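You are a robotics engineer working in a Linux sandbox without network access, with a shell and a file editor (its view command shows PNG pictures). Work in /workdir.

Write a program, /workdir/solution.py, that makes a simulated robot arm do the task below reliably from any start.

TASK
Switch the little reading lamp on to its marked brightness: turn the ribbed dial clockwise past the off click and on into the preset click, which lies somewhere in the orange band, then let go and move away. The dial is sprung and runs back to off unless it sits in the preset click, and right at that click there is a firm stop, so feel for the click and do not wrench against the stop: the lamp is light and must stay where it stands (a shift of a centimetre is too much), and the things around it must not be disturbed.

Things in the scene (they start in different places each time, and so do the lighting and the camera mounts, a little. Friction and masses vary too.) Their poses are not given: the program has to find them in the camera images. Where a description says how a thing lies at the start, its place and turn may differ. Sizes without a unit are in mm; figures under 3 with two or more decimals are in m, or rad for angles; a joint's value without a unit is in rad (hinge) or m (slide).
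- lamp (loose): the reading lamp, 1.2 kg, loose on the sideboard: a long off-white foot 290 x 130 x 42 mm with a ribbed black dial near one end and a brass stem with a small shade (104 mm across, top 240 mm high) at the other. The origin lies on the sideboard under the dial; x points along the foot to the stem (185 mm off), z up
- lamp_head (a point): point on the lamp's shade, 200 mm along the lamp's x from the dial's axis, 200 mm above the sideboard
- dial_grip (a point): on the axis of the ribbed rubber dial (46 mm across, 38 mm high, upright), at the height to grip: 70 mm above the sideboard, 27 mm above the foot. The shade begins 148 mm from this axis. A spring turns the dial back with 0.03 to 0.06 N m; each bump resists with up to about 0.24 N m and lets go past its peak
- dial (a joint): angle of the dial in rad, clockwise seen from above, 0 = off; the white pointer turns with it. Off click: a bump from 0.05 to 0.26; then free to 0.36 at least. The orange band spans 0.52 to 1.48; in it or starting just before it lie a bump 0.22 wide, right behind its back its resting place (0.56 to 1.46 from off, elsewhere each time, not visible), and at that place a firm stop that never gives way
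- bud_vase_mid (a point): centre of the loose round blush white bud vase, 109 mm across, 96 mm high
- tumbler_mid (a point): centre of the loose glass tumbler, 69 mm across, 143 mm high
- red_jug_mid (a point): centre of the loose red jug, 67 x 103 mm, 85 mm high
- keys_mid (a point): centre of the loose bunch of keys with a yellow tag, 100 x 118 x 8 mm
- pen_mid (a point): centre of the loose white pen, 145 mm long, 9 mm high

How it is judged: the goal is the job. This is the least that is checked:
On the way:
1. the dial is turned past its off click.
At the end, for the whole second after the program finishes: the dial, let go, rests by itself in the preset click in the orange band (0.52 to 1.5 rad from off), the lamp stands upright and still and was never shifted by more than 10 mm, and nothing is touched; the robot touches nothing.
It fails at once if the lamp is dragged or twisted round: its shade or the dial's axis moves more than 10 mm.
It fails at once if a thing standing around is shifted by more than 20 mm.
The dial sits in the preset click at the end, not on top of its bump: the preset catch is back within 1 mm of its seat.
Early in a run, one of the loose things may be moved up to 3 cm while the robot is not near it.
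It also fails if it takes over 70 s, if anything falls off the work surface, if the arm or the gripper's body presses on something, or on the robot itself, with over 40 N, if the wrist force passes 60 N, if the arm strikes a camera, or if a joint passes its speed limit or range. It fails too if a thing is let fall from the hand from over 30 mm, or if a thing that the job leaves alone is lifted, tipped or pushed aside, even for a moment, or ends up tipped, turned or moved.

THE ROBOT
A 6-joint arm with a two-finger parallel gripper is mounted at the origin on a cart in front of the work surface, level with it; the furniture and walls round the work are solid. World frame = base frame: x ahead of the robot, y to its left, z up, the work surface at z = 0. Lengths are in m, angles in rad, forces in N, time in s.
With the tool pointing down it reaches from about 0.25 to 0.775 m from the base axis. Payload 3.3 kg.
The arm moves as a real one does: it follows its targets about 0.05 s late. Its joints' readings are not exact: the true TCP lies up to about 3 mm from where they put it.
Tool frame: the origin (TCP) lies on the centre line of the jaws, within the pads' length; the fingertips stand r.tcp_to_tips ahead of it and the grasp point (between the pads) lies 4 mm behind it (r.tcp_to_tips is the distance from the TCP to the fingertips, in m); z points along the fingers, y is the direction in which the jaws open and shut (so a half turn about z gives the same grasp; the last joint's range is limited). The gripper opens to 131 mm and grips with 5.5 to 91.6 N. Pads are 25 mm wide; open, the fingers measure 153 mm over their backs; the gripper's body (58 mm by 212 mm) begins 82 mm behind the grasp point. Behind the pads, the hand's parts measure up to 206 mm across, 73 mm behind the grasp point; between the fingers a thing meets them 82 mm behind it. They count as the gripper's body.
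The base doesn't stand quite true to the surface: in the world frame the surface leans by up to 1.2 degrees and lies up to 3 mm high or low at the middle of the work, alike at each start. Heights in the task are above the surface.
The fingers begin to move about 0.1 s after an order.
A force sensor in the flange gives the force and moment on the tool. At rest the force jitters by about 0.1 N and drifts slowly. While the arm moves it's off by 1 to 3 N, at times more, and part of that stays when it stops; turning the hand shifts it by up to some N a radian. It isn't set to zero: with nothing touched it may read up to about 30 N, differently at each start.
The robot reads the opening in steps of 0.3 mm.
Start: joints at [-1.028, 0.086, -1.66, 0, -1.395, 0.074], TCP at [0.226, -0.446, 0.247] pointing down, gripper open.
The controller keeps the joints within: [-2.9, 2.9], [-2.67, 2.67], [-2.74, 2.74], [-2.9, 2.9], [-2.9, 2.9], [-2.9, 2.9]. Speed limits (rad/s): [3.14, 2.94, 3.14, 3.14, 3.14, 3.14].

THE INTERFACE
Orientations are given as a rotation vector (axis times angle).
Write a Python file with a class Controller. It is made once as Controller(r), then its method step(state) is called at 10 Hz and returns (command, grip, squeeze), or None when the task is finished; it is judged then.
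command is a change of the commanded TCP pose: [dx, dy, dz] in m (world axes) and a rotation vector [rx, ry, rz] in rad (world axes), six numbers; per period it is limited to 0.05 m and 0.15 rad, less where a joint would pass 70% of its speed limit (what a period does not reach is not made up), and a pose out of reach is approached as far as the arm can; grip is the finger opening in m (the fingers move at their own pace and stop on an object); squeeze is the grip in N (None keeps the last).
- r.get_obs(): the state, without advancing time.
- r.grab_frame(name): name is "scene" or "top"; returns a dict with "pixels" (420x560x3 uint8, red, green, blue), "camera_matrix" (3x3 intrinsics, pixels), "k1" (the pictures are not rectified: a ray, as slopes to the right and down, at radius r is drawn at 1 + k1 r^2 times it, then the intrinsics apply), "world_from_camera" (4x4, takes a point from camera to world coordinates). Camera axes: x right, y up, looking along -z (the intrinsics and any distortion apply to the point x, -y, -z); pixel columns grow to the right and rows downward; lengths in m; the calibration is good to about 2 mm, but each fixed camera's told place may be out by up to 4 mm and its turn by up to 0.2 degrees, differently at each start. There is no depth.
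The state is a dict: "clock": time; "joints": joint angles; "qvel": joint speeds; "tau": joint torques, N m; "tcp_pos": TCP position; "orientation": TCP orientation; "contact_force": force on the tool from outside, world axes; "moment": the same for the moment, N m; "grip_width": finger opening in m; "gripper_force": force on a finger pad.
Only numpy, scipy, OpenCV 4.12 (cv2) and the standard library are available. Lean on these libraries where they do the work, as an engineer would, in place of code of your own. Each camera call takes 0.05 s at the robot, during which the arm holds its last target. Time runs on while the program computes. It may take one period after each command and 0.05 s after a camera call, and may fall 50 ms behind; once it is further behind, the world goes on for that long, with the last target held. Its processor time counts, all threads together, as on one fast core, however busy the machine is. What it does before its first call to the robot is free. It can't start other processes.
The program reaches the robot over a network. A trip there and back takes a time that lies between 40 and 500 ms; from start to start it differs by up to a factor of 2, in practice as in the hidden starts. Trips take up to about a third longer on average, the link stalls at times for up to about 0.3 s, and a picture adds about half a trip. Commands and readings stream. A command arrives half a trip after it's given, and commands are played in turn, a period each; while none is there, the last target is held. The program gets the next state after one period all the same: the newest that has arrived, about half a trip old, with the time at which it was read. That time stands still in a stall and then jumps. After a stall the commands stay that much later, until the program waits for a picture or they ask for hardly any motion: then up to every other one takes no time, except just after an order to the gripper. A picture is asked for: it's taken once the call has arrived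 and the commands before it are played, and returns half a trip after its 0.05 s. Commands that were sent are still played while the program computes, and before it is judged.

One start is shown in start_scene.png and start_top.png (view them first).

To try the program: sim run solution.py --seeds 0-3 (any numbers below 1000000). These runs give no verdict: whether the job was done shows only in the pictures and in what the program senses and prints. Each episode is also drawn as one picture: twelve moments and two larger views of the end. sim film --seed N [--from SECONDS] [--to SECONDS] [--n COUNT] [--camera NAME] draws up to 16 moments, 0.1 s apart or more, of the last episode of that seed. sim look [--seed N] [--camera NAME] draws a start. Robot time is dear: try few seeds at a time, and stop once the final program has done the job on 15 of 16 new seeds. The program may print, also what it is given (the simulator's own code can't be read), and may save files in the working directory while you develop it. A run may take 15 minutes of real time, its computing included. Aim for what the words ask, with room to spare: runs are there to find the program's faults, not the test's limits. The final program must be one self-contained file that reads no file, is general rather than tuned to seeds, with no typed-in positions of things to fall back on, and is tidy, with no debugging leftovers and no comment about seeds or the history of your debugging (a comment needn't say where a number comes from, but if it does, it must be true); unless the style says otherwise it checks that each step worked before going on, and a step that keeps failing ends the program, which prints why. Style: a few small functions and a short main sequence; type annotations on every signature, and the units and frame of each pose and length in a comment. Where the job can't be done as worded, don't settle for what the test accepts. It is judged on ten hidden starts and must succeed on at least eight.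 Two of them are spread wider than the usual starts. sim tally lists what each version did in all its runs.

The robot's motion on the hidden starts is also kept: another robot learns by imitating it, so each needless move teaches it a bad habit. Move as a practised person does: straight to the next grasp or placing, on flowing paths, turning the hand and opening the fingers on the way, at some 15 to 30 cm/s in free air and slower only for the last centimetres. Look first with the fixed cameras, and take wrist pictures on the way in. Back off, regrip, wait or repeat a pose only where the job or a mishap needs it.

View /workdir/start_scene.png

View /workdir/start_top.png

```bash
cd /workdir; ls -la; sim --help; sim run --help; sim look --help; sim film --help; python3 -V; nproc
```

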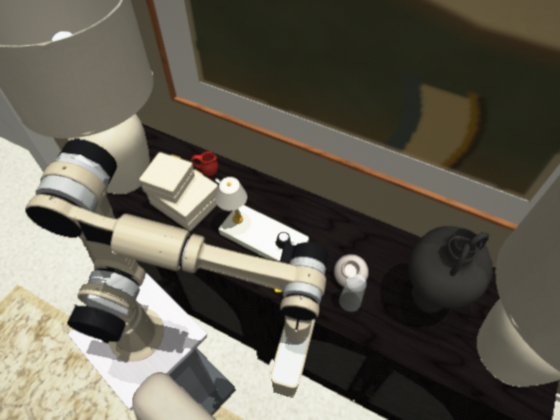

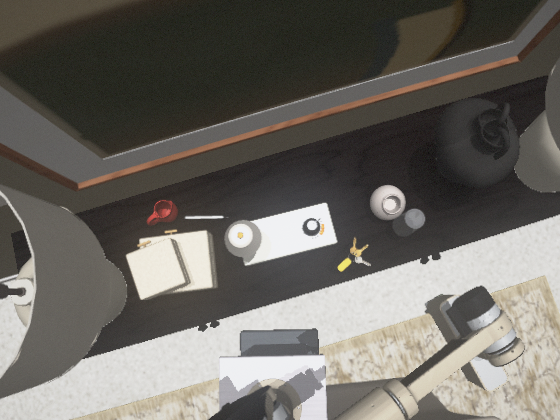

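```text
total 660
drwxr-xr-x  3 agent agent   4096 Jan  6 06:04 .
drwxr-xr-x 23 root  root    4096 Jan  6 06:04 ..
drwxr-xr-x  2 agent agent   4096 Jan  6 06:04 pics
-rw-r--r--  1 agent agent 287304 Jan  1  1970 start_scene.png
-rw-r--r--  1 agent agent 371835 Jan  1  1970 start_top.png
usage: sim [-h] {run,look,film,tally} ...

positional arguments:
  {run,look,film,tally}

options:
  -h, --help            show this help message and exit
usage: sim run [-h] [--seeds SEEDS] [--film] program

positional arguments:
  program

options:
  -h, --help     show this help message and exit
  --seeds SEEDS
  --film
usage: sim look [-h] [--seed SEED] [--camera CAMERA]

options:
  -h, --help       show this help message and exit
  --seed SEED
  --camera CAMERA
usage: sim film [-h] [--seed SEED] [--from START] [--to STOP] [--n N]
                [--camera CAMERA]

options:
  -h, --help       show this help message and exit
  --seed SEED
  --from START
  --to STOP
  --n N
  --camera CAMERA
Python 3.13.15
4
```

```bash
cd /workdir; for s in 0 1 2 3 4 5; do sim look --seed $s --camera top; sim look --seed $s --camera scene; done; ls -la pics; sim tally; python3 -c "import cv2,scipy,numpy;print(cv2.__version__,scipy.__version__,numpy.__version__)"; pip list 2>/dev/null
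```

```text
picture: /workdir/pics/look_1.png
picture: /workdir/pics/look_2.png
picture: /workdir/pics/look_3.png
picture: /workdir/pics/look_4.png
picture: /workdir/pics/look_5.png
picture: /workdir/pics/look_6.png
picture: /workdir/pics/look_7.png
picture: /workdir/pics/look_8.png
picture: /workdir/pics/look_9.png
picture: /workdir/pics/look_10.png
picture: /workdir/pics/look_11.png
picture: /workdir/pics/look_12.png
total 3936
drwxr-xr-x 2 agent agent   4096 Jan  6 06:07 .
drwxr-xr-x 3 agent agent   4096 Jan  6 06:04 ..
-rw-r--r-- 1 agent agent 375859 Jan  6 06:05 look_1.png
-rw-r--r-- 1 agent agent 276271 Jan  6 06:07 look_10.png
-rw-r--r-- 1 agent agent 393876 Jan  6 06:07 look_11.png
-rw-r--r-- 1 agent agent 285426 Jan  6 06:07 look_12.png
-rw-r--r-- 1 agent agent 266175 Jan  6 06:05 look_2.png
-rw-r--r-- 1 agent agent 385669 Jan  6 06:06 look_3.png
-rw-r--r-- 1 agent agent 281373 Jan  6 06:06 look_4.png
-rw-r--r-- 1 agent agent 389165 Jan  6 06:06 look_5.png
-rw-r--r-- 1 agent agent 283856 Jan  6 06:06 look_6.png
-rw-r--r-- 1 agent agent 380669 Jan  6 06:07 look_7.png
-rw-r--r-- 1 agent agent 283149 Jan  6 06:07 look_8.png
-rw-r--r-- 1 agent agent 395930 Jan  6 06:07 look_9.png
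no runs yet
4.12.0 1.16.1 2.3.5
```

```bash
cd /workdir; python3 -c "
import cv2,numpy as np
for nm,o in (('t',1),('s',2)):
    ims=[cv2.imread(f'pics/look_{o+2*i}.png') for i in range(6)]
    print(ims[0].shape)
    cv2.imwrite(f'/tmp/{nm}.png',np.vstack([np.hstack(ims[:3]),np.hstack(ims[3:])]))
"
```

View /tmp/t.png

View /tmp/s.png

```text
(420, 560, 3)
(420, 560, 3)
```

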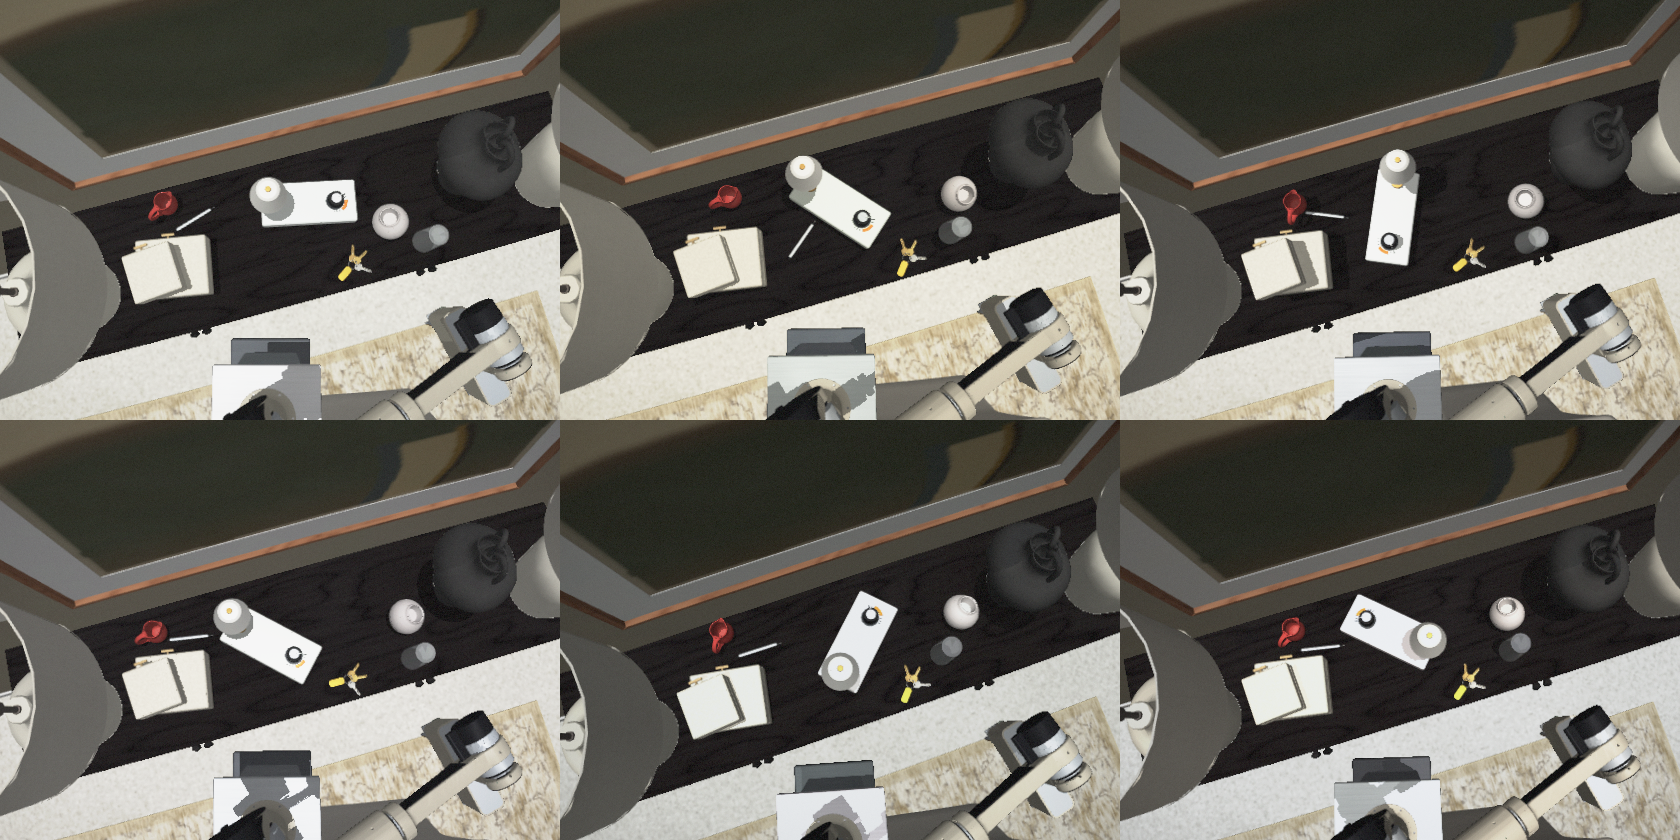

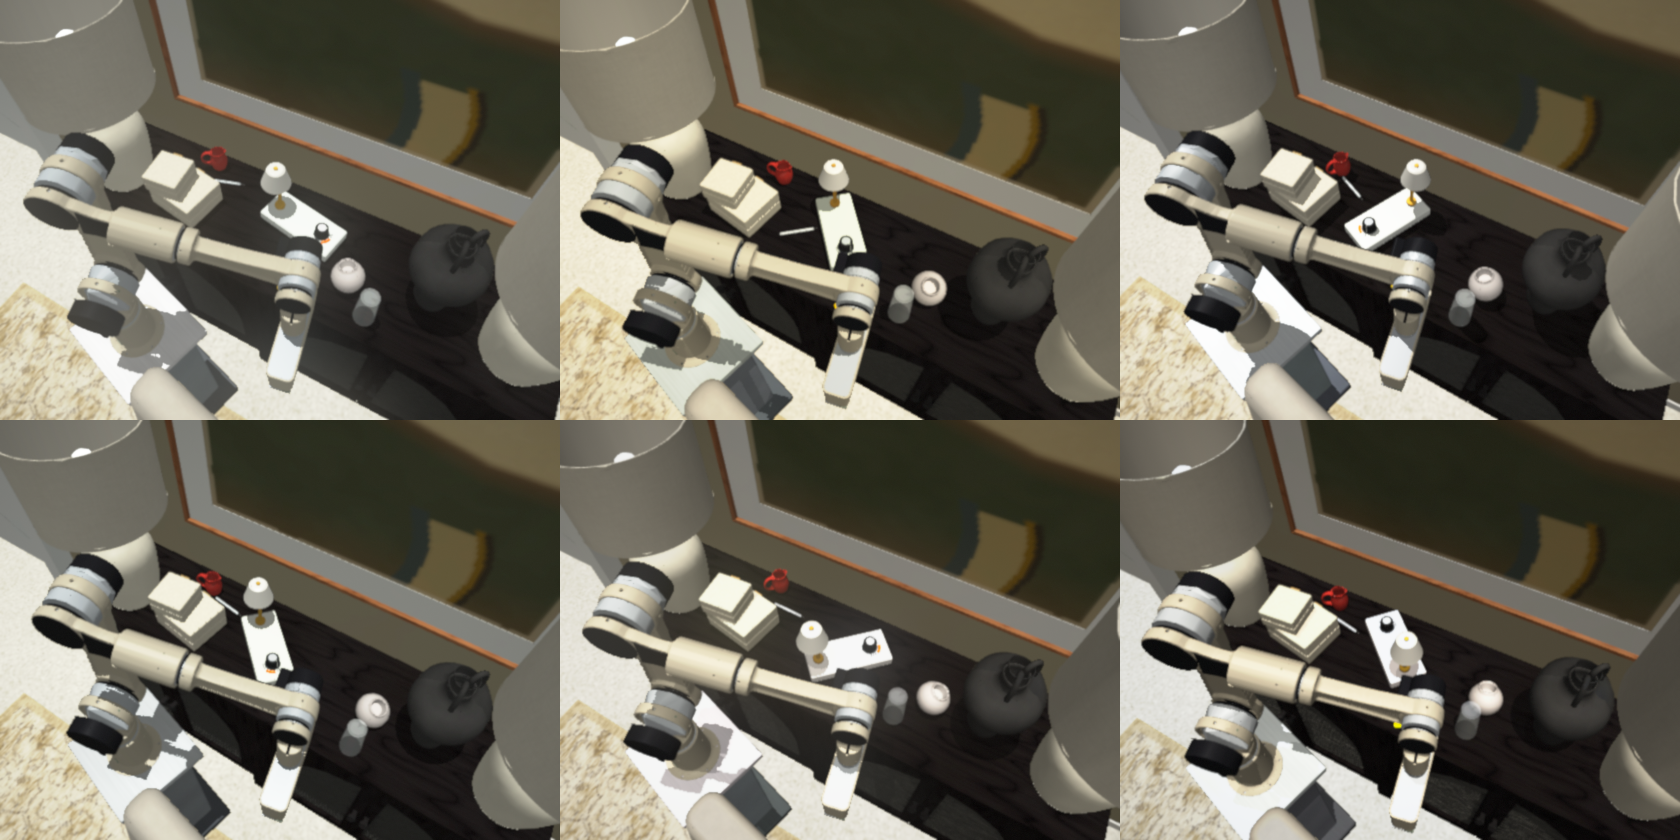

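```bash
cd /workdir; mkdir -p data; cat > probe.py <<'E'
import numpy as np, pickle, time, os
class Controller:
    def __init__(s,r):
        s.r=r; s.n=0
        s.d={c:r.grab_frame(c) for c in('top','scene')}
        s.d['top2']=r.grab_frame('top')
        print(r.tcp_to_tips,[a for a in dir(r) if not a.startswith('_')])
        print(r.get_obs())
        for c in('top','scene'):
            print({k:v for k,v in s.d[c].items() if k!='pixels'})
    def step(s,st):
        s.n+=1
        print(st['clock'],np.round(st['contact_force'],2),np.round(st['moment'],4))
        if s.n>8:
            n=len(os.listdir('/workdir/data'))
            pickle.dump(s.d,open(f'/workdir/data/f{time.time():.3f}.pkl','wb'))
            return None
        return np.zeros(6),0.131,None
E
time sim run probe.py --seeds 0-1; ls data
python3 -c "
import cv2,numpy as np
c=[(337,200),(302,218),(270,241),(294,235),(311,196),(246,198)]
c2=[(322,232),(286,245),(250,228),(272,242),(310,225),(267,204)]
rows=[]
for o,cc in ((1,c),(2,c2)):
  rows.append(np.hstack([cv2.resize(cv2.imread(f'pics/look_{o+2*i}.png')[y-25:y+25,x-25:x+25],None,fx=6,fy=6,interpolation=cv2.INTER_NEAREST) for i,(x,y) in enumerate(cc)]))
cv2.imwrite('/tmp/z.png',np.vstack(rows))
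"
```

View /tmp/z.png

```text
seed 0: ran (2.68 s)
  peaks (forces smoothed over 0.04 s; joint_speed as a share of its limit): {'wrist_N': 0.02, 'joint_speed': 0.0}
  printed:
    0.008 ['Unreachable', 'get_obs', 'grab_frame', 'tcp_to_tips']
    {'clock': 0.4833, 'joints': array([-1.02798694e+00,  8.65038372e-02, -1.66080329e+00,  1.22356042e-04,
           -1.39521956e+00,  7.39938154e-02]), 'qvel': array([ 0.00086736, -0.00063534,  0.00382678, -0.00256216, -0.00211623,
           -0.00355346]), 'tau': array([ 3.42055432e-01, -2.23076367e+01,  1.90409814e+01, -9.18505161e-01,
           -3.50723504e-02, -1.38188704e-02]), 'tcp_pos': array([ 0.22582822, -0.44582273,  0.24606296]), 'orientation': array([-2.67618283e+00,  1.64447008e+00,  1.21632059e-03]), 'contact_force': array([  5.40333999,   9.23648106, -16.37720374]), 'moment': array([ 0.30584379, -0.03538356,  0.08766926]), 'gripper_force': 0.0, 'grip_width': 0.13131199999999998}
    {'camera_matrix': array([[465.11164589,   0.        , 277.86396995],
           [  0.        , 465.11164589, 205.41030448],
           [  0.        ,   0.        ,   1.        ]]), 'k1': -0.07996091773165875, 'world_from_camera': array([[-3.08713649e-03,  9.81819279e-01, -1.89792972e-01,
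             3.56471492e-01],
           [-9.99943853e-01, -1.10689656e-03,  1.05388031e-02,
            -1.95671439e-02],
           [ 1.01371189e-02,  1.89814850e-01,  9.81767570e-01,
             1.42564116e+00],
           [ 0.00000000e+00,  0.00000000e+00,  0.00000000e+00,
             1.00000000e+00]])}
    {'camera_matrix': array([[434.82529933,   0.        , 278.46472694],
           [  0.        , 434.82529933, 205.07354374],
           [  0.        ,   0.        ,   1.        ]]), 'k1': -0.04309884152574632, 'world_from_camera': array([[ 0.68458048,  0.60881246, -0.40087025, -0.0029673 ],
           [-0.72859479,  0.55464053, -0.40189988, -0.64422072],
           [-0.02234276,  0.56720478,  0.82327367,  1.32726781],
           [ 0.        ,  0.        ,  0.        ,  1.        ]])}
    0.4833 [  5.4    9.24 -16.38] [ 0.3058 -0.0354  0.0877]
    0.5917 [  5.15   9.84 -16.23] [ 0.2921 -0.0401  0.0695]
    0.6917 [  5.14   9.5  -15.98] [ 0.3106 -0.0382  0.078 ]
    0.7833 [  5.13   9.81 -16.13] [ 0.2879 -0.0222  0.0835]
    0.8833 [  5.28   9.6  -16.  ] [ 0.2926 -0.0289  0.0801]
    0.9833 [  5.42   9.58 -15.99] [ 0.2831 -0.0245  0.0674]
    1.0833 [  5.42   9.43 -16.13] [ 0.3038 -0.0222  0.0686]
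    1.1833 [  5.52   9.34 -16.14] [ 0.2849 -0.0324  0.092 ]
    1.2917 [  5.52   9.34 -16.09] [ 0.2895 -0.0317  0.0714]
seed 1: ran (2.67 s)
  peaks (forces smoothed over 0.04 s; joint_speed as a share of its limit): {'wrist_N': 0.02, 'joint_speed': 0.0}
  printed:
    0.008 ['Unreachable', 'get_obs', 'grab_frame', 'tcp_to_tips']
    {'clock': 0.4833, 'joints': array([-1.02800465e+00,  8.64666818e-02, -1.66079113e+00,  6.61913789e-05,
           -1.39522735e+00,  7.40366183e-02]), 'qvel': array([ 0.00015965,  0.00192972,  0.00117724, -0.00268752,  0.00073347,
           -0.00034266]), 'tau': array([ 3.58868227e-01, -2.22647363e+01,  1.90344376e+01, -9.12194250e-01,
           -1.16593754e-02,  1.03652432e-02]), 'tcp_pos': array([ 0.22580639, -0.44584006,  0.24608992]), 'orientation': array([-2.67619927e+00,  1.64457359e+00,  1.19830115e-03]), 'contact_force': array([ 1.27187194, -9.79694248, -4.20435255]), 'moment': array([ 0.00999817, -0.01120481, -0.01094397]), 'gripper_force': 0.0, 'grip_width': 0.13131199999999998}
    {'camera_matrix': array([[465.11164589,   0.        , 277.86396995],
           [  0.        , 465.11164589, 205.41030448],
           [  0.        ,   0.        ,   1.        ]]), 'k1': -0.07996091773165875, 'world_from_camera': array([[-0.01896658,  0.986026  , -0.16550828,  0.35868318],
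           [-0.9997245 , -0.01641381,  0.0167781 , -0.03103827],
           [ 0.01382702,  0.16578091,  0.98606567,  1.42281812],
           [ 0.        ,  0.        ,  0.        ,  1.        ]])}
    {'camera_matrix': array([[434.82529933,   0.        , 278.46472694],
           [  0.        , 434.82529933, 205.07354374],
           [  0.        ,   0.        ,   1.        ]]), 'k1': -0.04309884152574632, 'world_from_camera': array([[ 0.69352804,  0.59109742, -0.41185278,  0.01239724],
           [-0.72041078,  0.56487391, -0.40240002, -0.62638071],
           [-0.00521272,  0.57577887,  0.81758884,  1.33148873],
           [ 0.        ,  0.        ,  0.        ,  1.        ]])}
    0.4833 [ 1.27 -9.8  -4.2 ] [ 0.01   -0.0112 -0.0109]
    0.5833 [ 1.16 -9.64 -4.22] [ 0.0183 -0.0054  0.0045]
    0.675 [ 0.95 -9.62 -4.26] [ 0.0291 -0.0016  0.0082]
    0.775 [ 1.14 -9.64 -4.43] [ 0.0165 -0.001  -0.0106]
    0.8833 [ 1.17 -9.51 -4.36] [ 0.0266  0.0157 -0.0107]
    0.975 [ 1.17 -9.76 -4.42] [ 0.0205  0.0092 -0.0185]
    1.075 [ 1.32 -9.41 -4.09] [ 0.0105  0.0114 -0.0102]
    1.175 [ 1.07 -9.28 -4.12] [ 0.016   0.0008 -0.0128]
    1.275 [ 1.18 -9.66 -3.99] [ 0.0212 -0.0029  0.0012]
seed 0 drawn, picture: /workdir/pics/film_2_0.png
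seed 1 drawn, picture: /workdir/pics/film_2_1.png
2 run
f1799215722.098.pkl
f1799215723.469.pkl

real	0m35.166s
user	0m0.078s
sys	0m0.008s
```

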